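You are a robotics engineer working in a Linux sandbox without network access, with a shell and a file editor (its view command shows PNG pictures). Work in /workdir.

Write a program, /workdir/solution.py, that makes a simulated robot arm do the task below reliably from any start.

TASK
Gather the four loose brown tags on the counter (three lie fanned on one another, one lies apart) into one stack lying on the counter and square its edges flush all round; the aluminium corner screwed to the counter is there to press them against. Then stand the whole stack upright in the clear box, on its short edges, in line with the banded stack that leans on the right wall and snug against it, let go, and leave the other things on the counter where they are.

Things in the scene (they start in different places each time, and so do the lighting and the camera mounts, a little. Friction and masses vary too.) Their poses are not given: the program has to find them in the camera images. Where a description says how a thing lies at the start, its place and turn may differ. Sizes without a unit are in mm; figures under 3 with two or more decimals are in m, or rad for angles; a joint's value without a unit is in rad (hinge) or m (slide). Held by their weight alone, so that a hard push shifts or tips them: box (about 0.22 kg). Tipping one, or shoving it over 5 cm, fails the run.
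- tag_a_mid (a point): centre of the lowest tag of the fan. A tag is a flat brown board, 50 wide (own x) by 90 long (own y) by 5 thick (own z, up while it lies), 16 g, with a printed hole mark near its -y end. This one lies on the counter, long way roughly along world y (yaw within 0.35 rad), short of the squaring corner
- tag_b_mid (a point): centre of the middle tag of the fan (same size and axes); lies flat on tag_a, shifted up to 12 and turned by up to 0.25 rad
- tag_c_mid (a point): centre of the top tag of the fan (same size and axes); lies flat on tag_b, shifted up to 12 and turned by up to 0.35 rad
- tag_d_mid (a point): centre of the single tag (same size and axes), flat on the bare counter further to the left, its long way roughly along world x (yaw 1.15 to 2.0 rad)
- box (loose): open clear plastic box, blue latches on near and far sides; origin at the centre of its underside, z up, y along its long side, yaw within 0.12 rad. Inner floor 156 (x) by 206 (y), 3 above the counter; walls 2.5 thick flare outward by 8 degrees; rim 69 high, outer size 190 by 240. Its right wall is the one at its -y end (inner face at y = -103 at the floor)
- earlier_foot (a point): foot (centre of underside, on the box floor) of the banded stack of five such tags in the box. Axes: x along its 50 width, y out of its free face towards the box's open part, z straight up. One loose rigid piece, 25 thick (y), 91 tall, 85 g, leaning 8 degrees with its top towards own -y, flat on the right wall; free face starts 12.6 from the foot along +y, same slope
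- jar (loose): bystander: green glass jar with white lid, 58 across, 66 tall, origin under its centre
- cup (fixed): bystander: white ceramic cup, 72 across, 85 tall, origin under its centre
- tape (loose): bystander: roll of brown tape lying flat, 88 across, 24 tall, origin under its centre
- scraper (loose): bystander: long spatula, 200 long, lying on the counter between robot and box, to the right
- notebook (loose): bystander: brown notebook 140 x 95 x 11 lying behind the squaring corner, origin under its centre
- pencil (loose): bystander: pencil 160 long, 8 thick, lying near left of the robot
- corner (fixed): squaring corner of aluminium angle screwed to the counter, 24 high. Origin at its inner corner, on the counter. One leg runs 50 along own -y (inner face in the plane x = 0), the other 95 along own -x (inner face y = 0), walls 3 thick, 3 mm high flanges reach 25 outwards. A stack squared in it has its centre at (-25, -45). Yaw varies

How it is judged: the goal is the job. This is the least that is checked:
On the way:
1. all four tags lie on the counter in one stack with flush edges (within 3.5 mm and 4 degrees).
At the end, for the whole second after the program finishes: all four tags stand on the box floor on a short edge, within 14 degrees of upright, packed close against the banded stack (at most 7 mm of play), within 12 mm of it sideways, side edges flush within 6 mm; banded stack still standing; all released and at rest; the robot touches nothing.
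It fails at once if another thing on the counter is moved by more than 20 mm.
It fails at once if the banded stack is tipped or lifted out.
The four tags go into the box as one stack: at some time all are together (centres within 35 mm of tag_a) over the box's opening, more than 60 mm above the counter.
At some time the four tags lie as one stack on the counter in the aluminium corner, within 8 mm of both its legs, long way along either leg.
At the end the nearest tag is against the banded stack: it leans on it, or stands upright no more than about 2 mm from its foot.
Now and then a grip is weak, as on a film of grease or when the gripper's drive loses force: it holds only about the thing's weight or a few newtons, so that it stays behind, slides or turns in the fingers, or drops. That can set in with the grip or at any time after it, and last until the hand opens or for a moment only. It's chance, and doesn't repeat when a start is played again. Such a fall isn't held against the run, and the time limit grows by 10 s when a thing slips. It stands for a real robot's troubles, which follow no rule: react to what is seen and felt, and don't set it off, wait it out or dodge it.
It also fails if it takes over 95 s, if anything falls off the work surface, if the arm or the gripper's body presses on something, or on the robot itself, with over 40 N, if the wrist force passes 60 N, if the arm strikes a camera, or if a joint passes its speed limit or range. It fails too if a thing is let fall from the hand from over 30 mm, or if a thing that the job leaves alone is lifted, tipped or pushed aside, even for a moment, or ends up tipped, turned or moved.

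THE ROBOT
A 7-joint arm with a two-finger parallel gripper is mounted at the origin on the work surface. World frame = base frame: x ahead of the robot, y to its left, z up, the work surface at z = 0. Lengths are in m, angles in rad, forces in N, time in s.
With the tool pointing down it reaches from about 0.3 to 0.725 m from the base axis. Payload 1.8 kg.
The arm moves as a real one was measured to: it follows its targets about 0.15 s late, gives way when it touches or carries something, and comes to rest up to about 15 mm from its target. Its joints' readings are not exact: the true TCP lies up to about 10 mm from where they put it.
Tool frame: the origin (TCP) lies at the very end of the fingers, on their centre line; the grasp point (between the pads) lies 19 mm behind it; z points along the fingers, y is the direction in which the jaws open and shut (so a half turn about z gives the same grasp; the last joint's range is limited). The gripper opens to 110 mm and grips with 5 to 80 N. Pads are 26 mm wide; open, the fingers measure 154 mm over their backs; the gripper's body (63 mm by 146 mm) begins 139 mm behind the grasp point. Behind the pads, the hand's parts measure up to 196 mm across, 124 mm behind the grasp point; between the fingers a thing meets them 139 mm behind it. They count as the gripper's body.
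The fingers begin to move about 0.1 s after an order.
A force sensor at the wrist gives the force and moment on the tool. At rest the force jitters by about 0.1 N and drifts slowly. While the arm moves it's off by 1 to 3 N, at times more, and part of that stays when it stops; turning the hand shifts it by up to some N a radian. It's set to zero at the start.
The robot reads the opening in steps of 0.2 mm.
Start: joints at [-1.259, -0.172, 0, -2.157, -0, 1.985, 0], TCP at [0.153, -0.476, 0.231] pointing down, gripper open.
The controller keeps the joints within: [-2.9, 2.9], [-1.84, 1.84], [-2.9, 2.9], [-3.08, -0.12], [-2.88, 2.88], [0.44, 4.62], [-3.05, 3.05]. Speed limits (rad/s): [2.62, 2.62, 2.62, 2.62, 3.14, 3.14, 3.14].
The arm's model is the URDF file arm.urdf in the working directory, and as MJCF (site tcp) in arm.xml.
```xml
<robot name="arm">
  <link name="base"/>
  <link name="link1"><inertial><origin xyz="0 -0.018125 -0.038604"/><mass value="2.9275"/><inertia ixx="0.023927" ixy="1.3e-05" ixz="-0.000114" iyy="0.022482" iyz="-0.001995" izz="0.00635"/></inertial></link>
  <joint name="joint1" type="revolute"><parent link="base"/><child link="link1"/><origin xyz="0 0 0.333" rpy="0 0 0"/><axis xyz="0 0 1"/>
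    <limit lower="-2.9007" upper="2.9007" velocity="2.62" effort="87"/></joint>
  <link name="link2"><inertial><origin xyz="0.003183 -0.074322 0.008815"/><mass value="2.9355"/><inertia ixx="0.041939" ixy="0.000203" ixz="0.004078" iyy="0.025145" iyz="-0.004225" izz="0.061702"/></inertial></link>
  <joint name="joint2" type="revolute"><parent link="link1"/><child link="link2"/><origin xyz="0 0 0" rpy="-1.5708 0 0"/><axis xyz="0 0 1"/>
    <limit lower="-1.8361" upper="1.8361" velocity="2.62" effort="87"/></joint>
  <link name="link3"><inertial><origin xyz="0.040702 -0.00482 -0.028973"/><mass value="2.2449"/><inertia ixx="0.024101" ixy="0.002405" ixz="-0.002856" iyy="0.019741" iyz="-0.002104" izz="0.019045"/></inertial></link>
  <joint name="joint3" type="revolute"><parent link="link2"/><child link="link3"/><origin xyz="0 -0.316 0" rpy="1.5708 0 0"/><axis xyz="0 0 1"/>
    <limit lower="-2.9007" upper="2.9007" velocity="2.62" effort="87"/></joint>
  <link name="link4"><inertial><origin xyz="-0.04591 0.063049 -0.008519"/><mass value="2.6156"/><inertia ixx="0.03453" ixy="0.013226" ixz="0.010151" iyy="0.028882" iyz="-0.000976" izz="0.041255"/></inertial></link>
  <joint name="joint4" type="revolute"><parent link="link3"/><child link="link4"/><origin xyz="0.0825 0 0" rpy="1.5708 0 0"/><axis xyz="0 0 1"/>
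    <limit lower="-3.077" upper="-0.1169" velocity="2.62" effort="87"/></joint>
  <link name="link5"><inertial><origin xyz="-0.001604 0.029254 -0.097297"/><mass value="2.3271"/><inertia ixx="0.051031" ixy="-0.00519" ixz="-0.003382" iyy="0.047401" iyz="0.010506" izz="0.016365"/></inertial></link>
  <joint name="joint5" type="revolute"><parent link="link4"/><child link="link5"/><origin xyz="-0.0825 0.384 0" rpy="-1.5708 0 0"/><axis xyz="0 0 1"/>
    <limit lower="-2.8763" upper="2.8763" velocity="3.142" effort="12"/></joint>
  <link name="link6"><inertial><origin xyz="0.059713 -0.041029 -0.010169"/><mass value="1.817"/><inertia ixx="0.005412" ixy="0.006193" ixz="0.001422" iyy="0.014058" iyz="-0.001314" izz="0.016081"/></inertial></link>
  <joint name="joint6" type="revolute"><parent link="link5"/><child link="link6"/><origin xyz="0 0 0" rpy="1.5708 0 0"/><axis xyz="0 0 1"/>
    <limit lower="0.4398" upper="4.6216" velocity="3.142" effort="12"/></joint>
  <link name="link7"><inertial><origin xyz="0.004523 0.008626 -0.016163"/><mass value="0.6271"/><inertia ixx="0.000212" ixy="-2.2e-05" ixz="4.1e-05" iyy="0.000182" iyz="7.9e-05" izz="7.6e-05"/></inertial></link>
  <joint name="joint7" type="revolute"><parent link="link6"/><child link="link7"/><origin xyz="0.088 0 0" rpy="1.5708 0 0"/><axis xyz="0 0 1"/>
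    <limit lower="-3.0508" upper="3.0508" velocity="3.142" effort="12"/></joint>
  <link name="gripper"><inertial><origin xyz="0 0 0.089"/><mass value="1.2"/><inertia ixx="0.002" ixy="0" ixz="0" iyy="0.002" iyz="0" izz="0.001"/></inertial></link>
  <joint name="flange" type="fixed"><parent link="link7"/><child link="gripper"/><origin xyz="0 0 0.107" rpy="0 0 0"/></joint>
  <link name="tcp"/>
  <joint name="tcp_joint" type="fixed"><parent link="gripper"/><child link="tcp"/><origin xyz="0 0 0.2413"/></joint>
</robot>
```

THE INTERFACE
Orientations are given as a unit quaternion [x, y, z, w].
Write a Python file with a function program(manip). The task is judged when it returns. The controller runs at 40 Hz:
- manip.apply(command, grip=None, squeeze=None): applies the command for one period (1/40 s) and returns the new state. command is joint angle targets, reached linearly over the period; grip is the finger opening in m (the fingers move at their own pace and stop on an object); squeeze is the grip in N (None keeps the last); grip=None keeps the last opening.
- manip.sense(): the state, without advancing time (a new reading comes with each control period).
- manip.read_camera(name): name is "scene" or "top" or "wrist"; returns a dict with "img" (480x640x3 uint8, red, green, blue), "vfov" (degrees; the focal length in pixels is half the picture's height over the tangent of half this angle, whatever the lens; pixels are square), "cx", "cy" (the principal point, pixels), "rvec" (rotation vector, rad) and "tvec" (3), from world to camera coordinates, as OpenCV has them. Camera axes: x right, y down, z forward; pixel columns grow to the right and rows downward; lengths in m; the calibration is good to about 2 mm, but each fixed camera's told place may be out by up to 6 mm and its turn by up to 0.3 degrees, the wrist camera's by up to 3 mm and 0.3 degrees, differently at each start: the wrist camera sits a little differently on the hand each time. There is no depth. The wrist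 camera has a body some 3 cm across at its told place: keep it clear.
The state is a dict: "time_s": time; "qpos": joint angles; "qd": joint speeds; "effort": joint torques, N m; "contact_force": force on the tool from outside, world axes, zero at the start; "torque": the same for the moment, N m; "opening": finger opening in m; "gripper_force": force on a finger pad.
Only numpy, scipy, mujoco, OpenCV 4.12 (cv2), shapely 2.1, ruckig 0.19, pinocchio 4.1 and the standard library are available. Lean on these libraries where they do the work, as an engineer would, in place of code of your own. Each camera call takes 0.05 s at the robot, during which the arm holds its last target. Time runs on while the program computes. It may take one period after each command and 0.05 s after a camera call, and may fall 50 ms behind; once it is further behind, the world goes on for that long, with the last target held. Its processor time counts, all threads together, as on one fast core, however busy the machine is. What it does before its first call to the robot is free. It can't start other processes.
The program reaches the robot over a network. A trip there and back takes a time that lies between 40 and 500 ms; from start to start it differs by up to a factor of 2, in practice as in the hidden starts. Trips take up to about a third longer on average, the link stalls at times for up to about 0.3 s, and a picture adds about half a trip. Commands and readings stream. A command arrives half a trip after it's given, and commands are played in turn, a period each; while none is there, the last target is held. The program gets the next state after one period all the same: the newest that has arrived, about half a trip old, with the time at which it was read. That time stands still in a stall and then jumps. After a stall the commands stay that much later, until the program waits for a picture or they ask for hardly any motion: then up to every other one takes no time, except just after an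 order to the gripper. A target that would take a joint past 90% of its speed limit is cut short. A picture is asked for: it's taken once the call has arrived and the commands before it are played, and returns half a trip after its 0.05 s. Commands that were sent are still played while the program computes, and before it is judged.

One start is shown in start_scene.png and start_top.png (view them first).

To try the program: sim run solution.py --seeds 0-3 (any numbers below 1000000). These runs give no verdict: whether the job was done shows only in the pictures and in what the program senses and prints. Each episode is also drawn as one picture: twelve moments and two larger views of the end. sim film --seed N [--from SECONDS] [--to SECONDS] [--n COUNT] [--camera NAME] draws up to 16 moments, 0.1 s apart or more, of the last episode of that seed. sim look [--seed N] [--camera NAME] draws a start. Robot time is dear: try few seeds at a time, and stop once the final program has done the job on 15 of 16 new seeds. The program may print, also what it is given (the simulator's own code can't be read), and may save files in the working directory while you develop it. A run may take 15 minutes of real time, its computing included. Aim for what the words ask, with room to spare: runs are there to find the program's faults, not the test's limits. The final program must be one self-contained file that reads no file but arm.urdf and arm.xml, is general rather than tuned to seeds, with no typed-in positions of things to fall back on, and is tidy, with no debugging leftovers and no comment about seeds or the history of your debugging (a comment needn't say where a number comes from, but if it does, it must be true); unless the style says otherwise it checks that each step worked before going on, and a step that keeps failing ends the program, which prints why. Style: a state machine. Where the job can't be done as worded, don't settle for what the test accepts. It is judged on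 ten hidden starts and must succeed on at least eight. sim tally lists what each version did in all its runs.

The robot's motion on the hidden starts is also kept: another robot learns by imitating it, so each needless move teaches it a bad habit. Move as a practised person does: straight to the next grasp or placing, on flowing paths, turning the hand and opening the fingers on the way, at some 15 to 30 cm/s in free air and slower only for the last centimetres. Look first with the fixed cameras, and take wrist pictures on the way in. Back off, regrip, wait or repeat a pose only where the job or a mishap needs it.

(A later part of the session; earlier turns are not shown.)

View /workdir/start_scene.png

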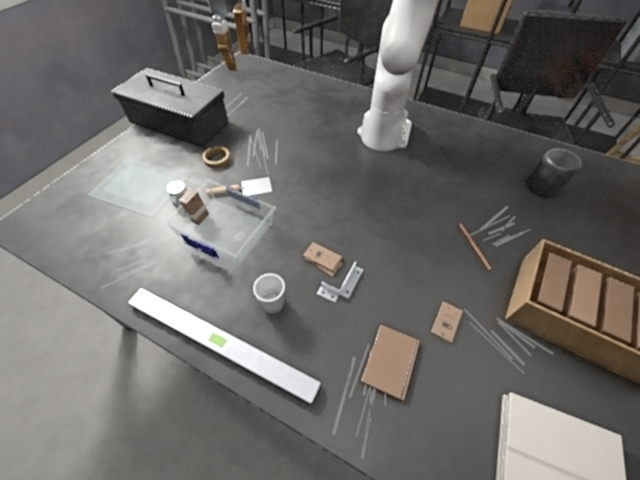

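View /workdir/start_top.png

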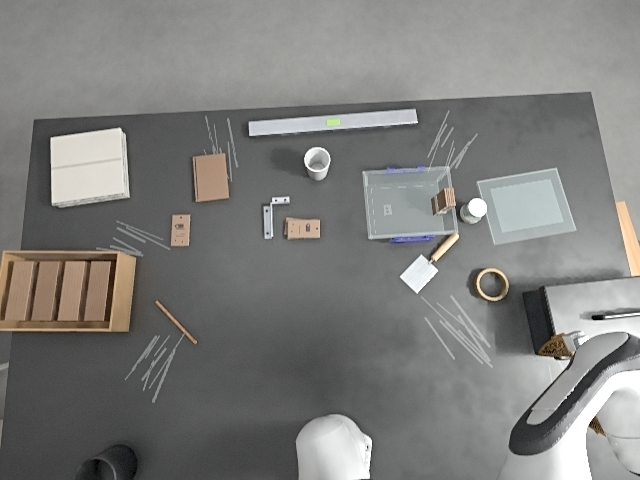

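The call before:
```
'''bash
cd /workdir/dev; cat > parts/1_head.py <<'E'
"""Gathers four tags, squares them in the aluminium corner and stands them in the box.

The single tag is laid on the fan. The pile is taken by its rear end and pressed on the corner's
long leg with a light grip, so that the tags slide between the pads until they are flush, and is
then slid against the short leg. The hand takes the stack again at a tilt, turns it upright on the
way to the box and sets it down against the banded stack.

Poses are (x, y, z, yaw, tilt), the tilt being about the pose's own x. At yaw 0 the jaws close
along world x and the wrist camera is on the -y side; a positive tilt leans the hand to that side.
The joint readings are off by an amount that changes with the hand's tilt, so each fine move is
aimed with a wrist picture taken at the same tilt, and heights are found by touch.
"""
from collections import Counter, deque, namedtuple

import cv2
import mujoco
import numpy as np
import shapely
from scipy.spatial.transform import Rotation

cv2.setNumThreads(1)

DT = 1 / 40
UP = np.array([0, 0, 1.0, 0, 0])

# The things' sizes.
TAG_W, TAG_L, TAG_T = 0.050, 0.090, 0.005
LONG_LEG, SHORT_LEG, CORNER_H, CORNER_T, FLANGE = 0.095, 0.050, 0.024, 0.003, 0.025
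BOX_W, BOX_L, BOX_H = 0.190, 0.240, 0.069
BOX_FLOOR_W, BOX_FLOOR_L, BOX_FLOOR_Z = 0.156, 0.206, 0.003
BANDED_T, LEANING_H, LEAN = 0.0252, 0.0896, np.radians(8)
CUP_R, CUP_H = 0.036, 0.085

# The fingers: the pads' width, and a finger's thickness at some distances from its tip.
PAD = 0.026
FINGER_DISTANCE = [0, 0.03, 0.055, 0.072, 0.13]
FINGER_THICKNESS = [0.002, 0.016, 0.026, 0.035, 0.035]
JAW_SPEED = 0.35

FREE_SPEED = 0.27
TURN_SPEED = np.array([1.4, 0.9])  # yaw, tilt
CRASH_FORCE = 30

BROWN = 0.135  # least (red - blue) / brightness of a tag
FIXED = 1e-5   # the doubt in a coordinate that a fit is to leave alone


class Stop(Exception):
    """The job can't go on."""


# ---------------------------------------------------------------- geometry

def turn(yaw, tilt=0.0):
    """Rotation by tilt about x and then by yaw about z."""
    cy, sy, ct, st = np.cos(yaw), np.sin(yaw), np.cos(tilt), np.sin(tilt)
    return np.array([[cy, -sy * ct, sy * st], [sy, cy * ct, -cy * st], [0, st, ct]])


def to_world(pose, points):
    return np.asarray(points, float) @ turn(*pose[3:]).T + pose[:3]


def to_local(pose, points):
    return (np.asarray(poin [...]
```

```text
#!/bin/bash
cd /workdir; cat dev/parts/*.py | grep -v "#dbg" > solution.py; cat dev/parts/*.py dev/wrap.txt $2 > dev/try.py
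sim run dev/try.py --seeds $1 > dev/last.log 2>&1
seed 11: ran (25.62 s, 0.12 s of it while the program computed)
  : {'wrist_N': 5.99, 'joint_speed': 0.49}
  printed:
      0.0 survey
      0.0 approach
      4.7    tag [ 0.0165 -0.0008  0.0009  0.0193 -0.    ] 0.9655172413793104 Grip(ahead=0, yaw=1.5707963267948966, span=0.09)
      4.7 pick
      6.0    hit 0.002110560363684026
      6.3 put
      8.8    hit -0.00025832868851653756
      9.0 overlook
     10.9 inspect
     10.9    corner [-0.0049 -0.0007 -0.      0.0062  0.    ] 0.6823529411764706
     10.9 the tags do not lie in one pile; going on with 'seek'
     10.9 seek
     12.4    seen wrist [-0.0642 -0.0771] -0.16 0.067 0.107 True
     12.4    seen scene [-0.0745 -0.0777] -0.05 0.062 0.106 True
     12.4 overlook
     14.1 inspect
     14.1    corner [-0.0001  0.0002  0.0002  0.0136  0.    ] 0.7380952380952381
     14.1 the tags do not lie in one pile; going on with 'seek'
     14.1 seek
     15.7    seen wrist [-0.0651 -0.0765] -0.16 0.067 0.107 True
     15.7    seen scene [-0.0758 -0.0766] -0.08 0.061 0.106 True
     15.7 overlook
     17.5 inspect
     17.5    corner [-0.     -0.0003  0.     -0.013   0.    ] 0.7590361445783133
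     17.5 the tags do not lie in one pile; going on with 'seek'
     17.5 seek
     19.0    seen wrist [-0.0641 -0.0768] -0.16 0.068 0.107 True
     19.0    seen scene [-0.074  -0.0776] -0.07 0.063 0.105 True
     19.0 overlook
     20.8 inspect
     20.8    corner [-0.0001 -0.0003 -0.0001 -0.0058  0.    ] 0.6904761904761905
     20.8 the tags do not lie in one pile; going on with 'seek'
     20.8 seek
     22.4    seen wrist [-0.0632 -0.0768] -0.17 0.068 0.108 True
     22.4    seen scene [-0.0734 -0.0774] -0.07 0.063 0.106 True
     22.4 overlook
     24.1 inspect
     24.1    corner [ 0.      0.0004 -0.      0.0054  0.    ] 0.6904761904761905
     24.1 Stopped: the tags do not lie in one pile, 5 times
seed 12: ran (57.73 s, 0.17 s of it while the program computed)
  : {'wrist_N': 9.3, 'joint_speed': 0.56}
  printed:
      0.0 survey
      0.0 approach
      4.6    tag [ 0.0071 -0.0057  0.0018  0.0118 -0.    ] 1.0 Grip(ahead=0.01, yaw=0, span=0.05)
      4.6 pick
      6.0    hit 0.00011101229515056953
      6.3 put
      9.0    hit -0.0006663317978196637
      9.2 inspect
      9.2    corner [-0.0045  0.0015  0.0001  0.0239  0.    ] 0.9402985074626866
      9.2 the tags do not lie in one pile; going on with 'seek'
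      9.2 seek
     11.0    seen wrist [-0.2084  0.0853] 0.42 0.036 0.162 False
     11.0    seen wrist [-0.0723 -0.0921] -0.09 0.062 0.1 True
     11.0    seen scene [-0.0757 -0.0827] -0.03 0.063 0.09 True
     11.0 scan
     13.0 a stray tag is not where it was seen; going on with 'seek'
     13.0 seek
     14.0    seen top [-0.0811 -0.0838] -0.12 0.063 0.1 True
     14.0    seen scene [-0.0766 -0.0823] -0.07 0.063 0.09 True
     14.0 overlook
     16.9 inspect
     16.9    corner [ 0.0002 -0.0009 -0.     -0.0028  0.    ] 0.8674698795180723
     16.9    pile [-0.0753 -0.0871  0.    ] -0.006700614700463237 0.06314437815525081 0.10364006207754119
     16.9 gather
     18.4    hit -0.00073568479771571
     18.7 press
     19.6    carried 0.0489 13.696735275558183 [-0.376   0.0033 -0.1428] -0.047 -0.069
     20.4    pressed [-0.0507 -0.0738  0.0008] 0.049552 [-1.7083 -7.0449  1.1035]
     21.5 inspect
     21.5    corner [-0.0006 -0.0003 -0.0001  0.0035  0.    ] 0.9294117647058824
     21.5 the tags do not lie in one pile; going on with 'seek'
     21.5 seek
     23.4    seen wrist [-0.145   0.0924] 0.41 0.036 0.176 False
     23.4    seen wrist [0.0655 0.051 ] -0.39 0.034 0.187 False
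     23.4    seen wrist [-0.0256 -0.0458] -0.09 0.054 0.097 True
     23.4    seen scene [-0.0365 -0.0458] -0.0 0.057 0.087 True
     23.4 scan
     25.1 a stray tag is not where it was seen; going on with 'seek'
     25.1 seek
     26.1    seen wrist [-0.0245 -0.0511] -0.09 0.055 0.095 True
     26.1    seen top [-0.0327 -0.0394] -0.09 0.055 0.093 True
     26.1    seen scene [-0.0346 -0.0717] 1.48 0.036 0.057 False
     26.1 overlook
     28.8 inspect
     28.8    corner [ 0.0024 -0.0007  0.0003 -0.0048  0.    ] 0.8360655737704918
     28.8    pile [-0.0295 -0.0422  0.    ] -0.006534646434794469 0.05419598096100364 0.09916798279723944
     28.8    stack [ 0.0039  0.0008 -0.0007] -0.004328430529170146 0.7980769230769231 0.0005119606815837241
     28.8 take
     30.1    take [-0.0043 -0.0022 -0.0032] -0.008419058008284061 0.7692307692307693 0.9215686274509803
     30.1 the stack is not all four tags; going on with 'seek'
     30.1 seek
     32.5    seen wrist [-0.1523  0.0874] 0.42 0.037 0.166 False
     32.5    seen wrist [0.0639 0.0469] -0.4 0.037 0.198 False
     32.5    seen wrist [-0.0268 -0.0469] -0.1 0.054 0.097 True
     32.5    seen scene [-0.0377 -0.0474] -0.0 0.058 0.089 True
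     32.5 scan
     34.4 a stray tag is not where it was seen; going on with 'seek'
     34.4 seek
     35.4    seen wrist [-0.0254 -0.0526] -0.1 0.054 0.096 True
     35.4    seen top [-0.0345 -0.0417] -0.12 0.057 0.094 True
     35.4 overlook
     38.0 inspect
     38.0    corner [-0.0001 -0.0001  0.0001  0.0004  0.    ] 0.8524590163934426
     38.0    pile [-0.0275 -0.0434  0.    ] 0.017347051486102855 0.05716555812617691 0.10328923766973869
     38.0    stack [ 0.0012  0.0034 -0.0005] -0.028842023763770014 0.5192307692307693 0.002781771960941977
     38.0 the stack is not square in the corner yet; going on with 'gather'
     38.0 gather
     39.7    hit -0.00019964934902105477
     40.0 press
     40.2    carried 0.0489 13.6246562606852 [-3.1248 -1.0144  3.3862] -0.027362053424930016 -0.069
     40.8    pressed [-0.0296 -0.0738  0.0005] 0.049552 [-2.7576 -3.7874  1.5096]
     41.7 inspect
     41.7    corner [-0.0023  0.0006 -0.0001  0.0044  0.    ] 0.9166666666666666
     41.7 the tags do not lie in one pile; going on with 'seek'
     41.7 seek
     43.5    seen wrist [-0.1389  0.0662] 0.36 0.041 0.226 False
     43.5    seen wrist [0.0681 0.0493] -0.38 0.037 0.186 False
     43.5    seen wrist [-0.0245 -0.0456] -0.1 0.053 0.097 True
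     43.5    seen scene [-0.0358 -0.0452] 0.04 0.06 0.087 True
     43.5 scan
     45.3 a stray tag is not where it was seen; going on with 'seek'
     45.3 seek
     46.3    seen wrist [-0.024  -0.0498] -0.08 0.056 0.093 True
     46.3    seen top [-0.0323 -0.0382] -0.15 0.056 0.093 True
     46.3 overlook
     49.0 inspect
     49.0    corner [ 0.0025 -0.0006  0.0001 -0.0066  0.    ] 0.8319327731092437
     49.0    pile [-0.0303 -0.0417  0.    ] -0.009237961111729712 0.054314493530507324 0.09928643941445028
     49.0    stack [ 0.0047 -0.0002 -0.0009] -0.010242829370102041 0.7788461538461539 0.0005134619978849907
     49.0 gather
     50.6    hit 2.5389129759429557e-07
     50.9 press
     51.1    carried 0.049715 5.22004016675055 [ 0.2172 -0.655   1.5757] -0.030646187113223675 -0.069
     51.6    pressed [-0.0308 -0.0738  0.0006] 0.049552 [-0.5986 -2.8236  0.2848]
     52.4 inspect
     52.4    corner [-0.0025  0.0005 -0.0001  0.0063  0.    ] 0.9404761904761905
     52.4 the tags do not lie in one pile; going on with 'seek'
     52.4 seek
     54.4    seen wrist [-0.1428  0.0913] 0.41 0.036 0.176 False
     54.4    seen wrist [0.0671 0.049 ] -0.39 0.034 0.185 False
     54.4    seen wrist [-0.0255 -0.0455] -0.1 0.053 0.097 True
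     54.4    seen scene [-0.0364 -0.0452] 0.03 0.058 0.087 True
     54.4 scan
     56.1 Stopped: a stray tag is not where it was seen, 5 times
seed 13: ran (54.86 s, 0.55 s of it while the program computed)
  : {'wrist_N': 21.88, 'joint_speed': 0.46}
  printed:
      0.0 survey
      0.0 approach
      4.2    tag [ 0.0032 -0.0054  0.0011  0.0111 -0.    ] 1.0 Grip(ahead=0.01, yaw=0, span=0.05)
      4.2 pick
      5.4    hit 0.0002487251894521482
      5.7 put
      7.9    hit 0.00034914132148661237
      8.1 inspect
      8.1    corner [-0.0045 -0.0003 -0.      0.0176  0.    ] 0.9433962264150944
      8.1 the tags do not lie in one pile; going on with 'seek'
      8.1 seek
      9.9    seen wrist [-0.0649 -0.098 ] 0.21 0.061 0.1 True
      9.9    seen scene [-0.0728 -0.0906] 0.17 0.055 0.1 True
      9.9    seen scene [-0.238  -0.6366] -0.67 0.083 0.1 False
      9.9 scan
     13.1    top tag [ 0.3884 -0.4022  0.0013  1.1     0.    ] [(Grip(ahead=0, yaw=1.5707963267948966, span=0.09), 0), (Grip(ahead=0.01, yaw=0, span=0.05), 2), (Grip(ahead=-0.025, yaw=0, span=0.05), 2), (Grip(ahead=0.028, yaw=0, span=0.05), 2)]
     13.1 pick
     16.6    hit -0.006789533686472234
     17.0 put
     21.9    hit 0.005619214084226706
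     22.1 seek
     23.6    seen wrist [-0.0701 -0.1022] 0.03 0.1 0.107 False
     23.6    seen scene [-0.088  -0.0954] -1.0 0.104 0.111 False
     23.6 scan
     24.9    top tag [0.5572 0.1173 0.0013 0.25   0.    ] [(Grip(ahead=0, yaw=1.5707963267948966, span=0.09), 1), (Grip(ahead=0.01, yaw=0, span=0.05), 2), (Grip(ahead=-0.025, yaw=0, span=0.05), 2), (Grip(ahead=0.028, yaw=0, span=0.05), 2)]
     24.9 pick
     26.2    hit 0.0333303722771453
     26.4 the fingers did not get down beside the tag; going on with 'seek'
     26.4 seek
     27.8    seen wrist [-0.0698 -0.1023] 0.08 0.1 0.105 False
     27.8    seen scene [-0.0883 -0.0958] -1.03 0.104 0.11 False
     27.8 scan
     29.0    top tag [0.5588 0.1186 0.0013 0.2    0.    ] [(Grip(ahead=0, yaw=1.5707963267948966, span=0.09), 1), (Grip(ahead=0.01, yaw=0, span=0.05), 2), (Grip(ahead=-0.025, yaw=0, span=0.05), 2), (Grip(ahead=0.028, yaw=0, span=0.05), 2)]
     29.0 pick
     31.1    hit 0.0019415875856326967
     31.5 put
     35.9    hit -0.015530385351632047
     36.1 seek
     37.7    seen wrist [-0.2185 -0.0939] -0.3 0.097 0.1 False
     37.7    seen wrist [-0.0822 -0.1002] 0.08 0.035 0.103 True
     37.7    seen scene [-0.0758 -0.0925] 0.16 0.066 0.101 True
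     37.7    seen scene [-0.2391 -0.0909] -1.34 0.097 0.111 False
     37.7 scan
     38.8    top tag [0.4073 0.1339 0.0013 0.     0.    ] [(Grip(ahead=0, yaw=1.5707963267948966, span=0.09), 0), (Grip(ahead=0.01, yaw=0, span=0.05), 2), (Grip(ahead=-0.025, yaw=0, span=0.05), 2), (Grip(ahead=0.028, yaw=0, span=0.05), 2)]
     38.8 pick
     41.6    hit -0.007548244735051397
     41.9 put
     45.9    hit -0.00484172619057302
     46.1 seek
     47.7    seen wrist [-0.0748 -0.102 ] 0.5 0.106 0.114 False
     47.7    seen scene [-0.0981 -0.0952] -1.55 0.101 0.114 False
     47.7 scan
     48.9    top tag [0.5452 0.1267 0.0013 0.1    0.    ] [(Grip(ahead=0.01, yaw=0, span=0.05), 2), (Grip(ahead=0, yaw=1.5707963267948966, span=0.09), 2), (Grip(ahead=-0.025, yaw=0, span=0.05), 2), (Grip(ahead=0.028, yaw=0, span=0.05), 2)]
     48.9 pick
     51.5    hit 0.03154689000142576
     51.7 the fingers did not get down beside the tag; going on with 'seek'
     51.7 seek
     53.1    seen wrist [-0.2123  0.0316] 0.54 0.033 0.222 False
     53.1    seen wrist [-0.0086  0.054 ] -0.22 0.032 0.211 False
     53.1    seen wrist [-0.0699 -0.0948] 0.32 0.099 0.112 False
     53.1    seen scene [-0.0788 -0.0877] 0.57 0.087 0.114 False
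     53.1 Stopped: there is no free place for a new pile
seed 14: ran (26.82 s, 3.34 s of it while the program computed)
  : {'wrist_N': 6.66, 'joint_speed': 0.37}
  printed:
      0.0 survey
      0.0 approach
      4.2    tag [ 0.0108 -0.0055  0.001   0.0184 -0.    ] 1.0 Grip(ahead=0.01, yaw=0, span=0.05)
      4.2 pick
      5.4    hit -0.00010949514485206224
      5.7 put
      8.3    hit 0.00013141693614598243
      8.6 inspect
      8.6    corner [-0.0049 -0.0028  0.      0.0002  0.    ] 0.9310344827586207
      8.6 the tags do not lie in one pile; going on with 'seek'
      8.6 seek
     10.4    seen scene [-0.0848 -0.077 ] 0.23 0.063 0.099 True
     10.4 overlook
     12.1 inspect
     12.1    corner [ 0.0003 -0.0011  0.0001 -0.0007  0.    ] 0.8831168831168831
     12.1 the tags do not lie in one pile; going on with 'seek'
     12.1 seek
     13.7    seen scene [-0.0853 -0.077 ] 0.2 0.064 0.101 True
     13.7 overlook
     15.4 inspect
     15.4    corner [-0.     -0.      0.      0.0013  0.    ] 0.8974358974358975
     15.4 the tags do not lie in one pile; going on with 'seek'
     15.4 seek
     16.9    seen scene [-0.0849 -0.0764] 0.17 0.063 0.099 True
     16.9 overlook
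     18.6 inspect
     18.6    corner [ 0. -0.  0.  0.  0.] 0.8846153846153846
     18.6 the tags do not lie in one pile; going on with 'seek'
     18.6 seek
     20.2    seen scene [-0.0837 -0.0773] 0.15 0.063 0.1 True
     20.2 overlook
     25.3 inspect
     25.3    corner [-0.     -0.      0.     -0.0002  0.    ] 0.8846153846153846
     25.3 Stopped: the tags do not lie in one pile, 5 times
seed 11 drawn, picture: /workdir/pics/film_45_11.png
seed 12 drawn, picture: /workdir/pics/film_45_12.png
seed 13 drawn, picture: /workdir/pics/film_45_13.png
seed 14 drawn, picture: /workdir/pics/film_45_14.png
4 run
```

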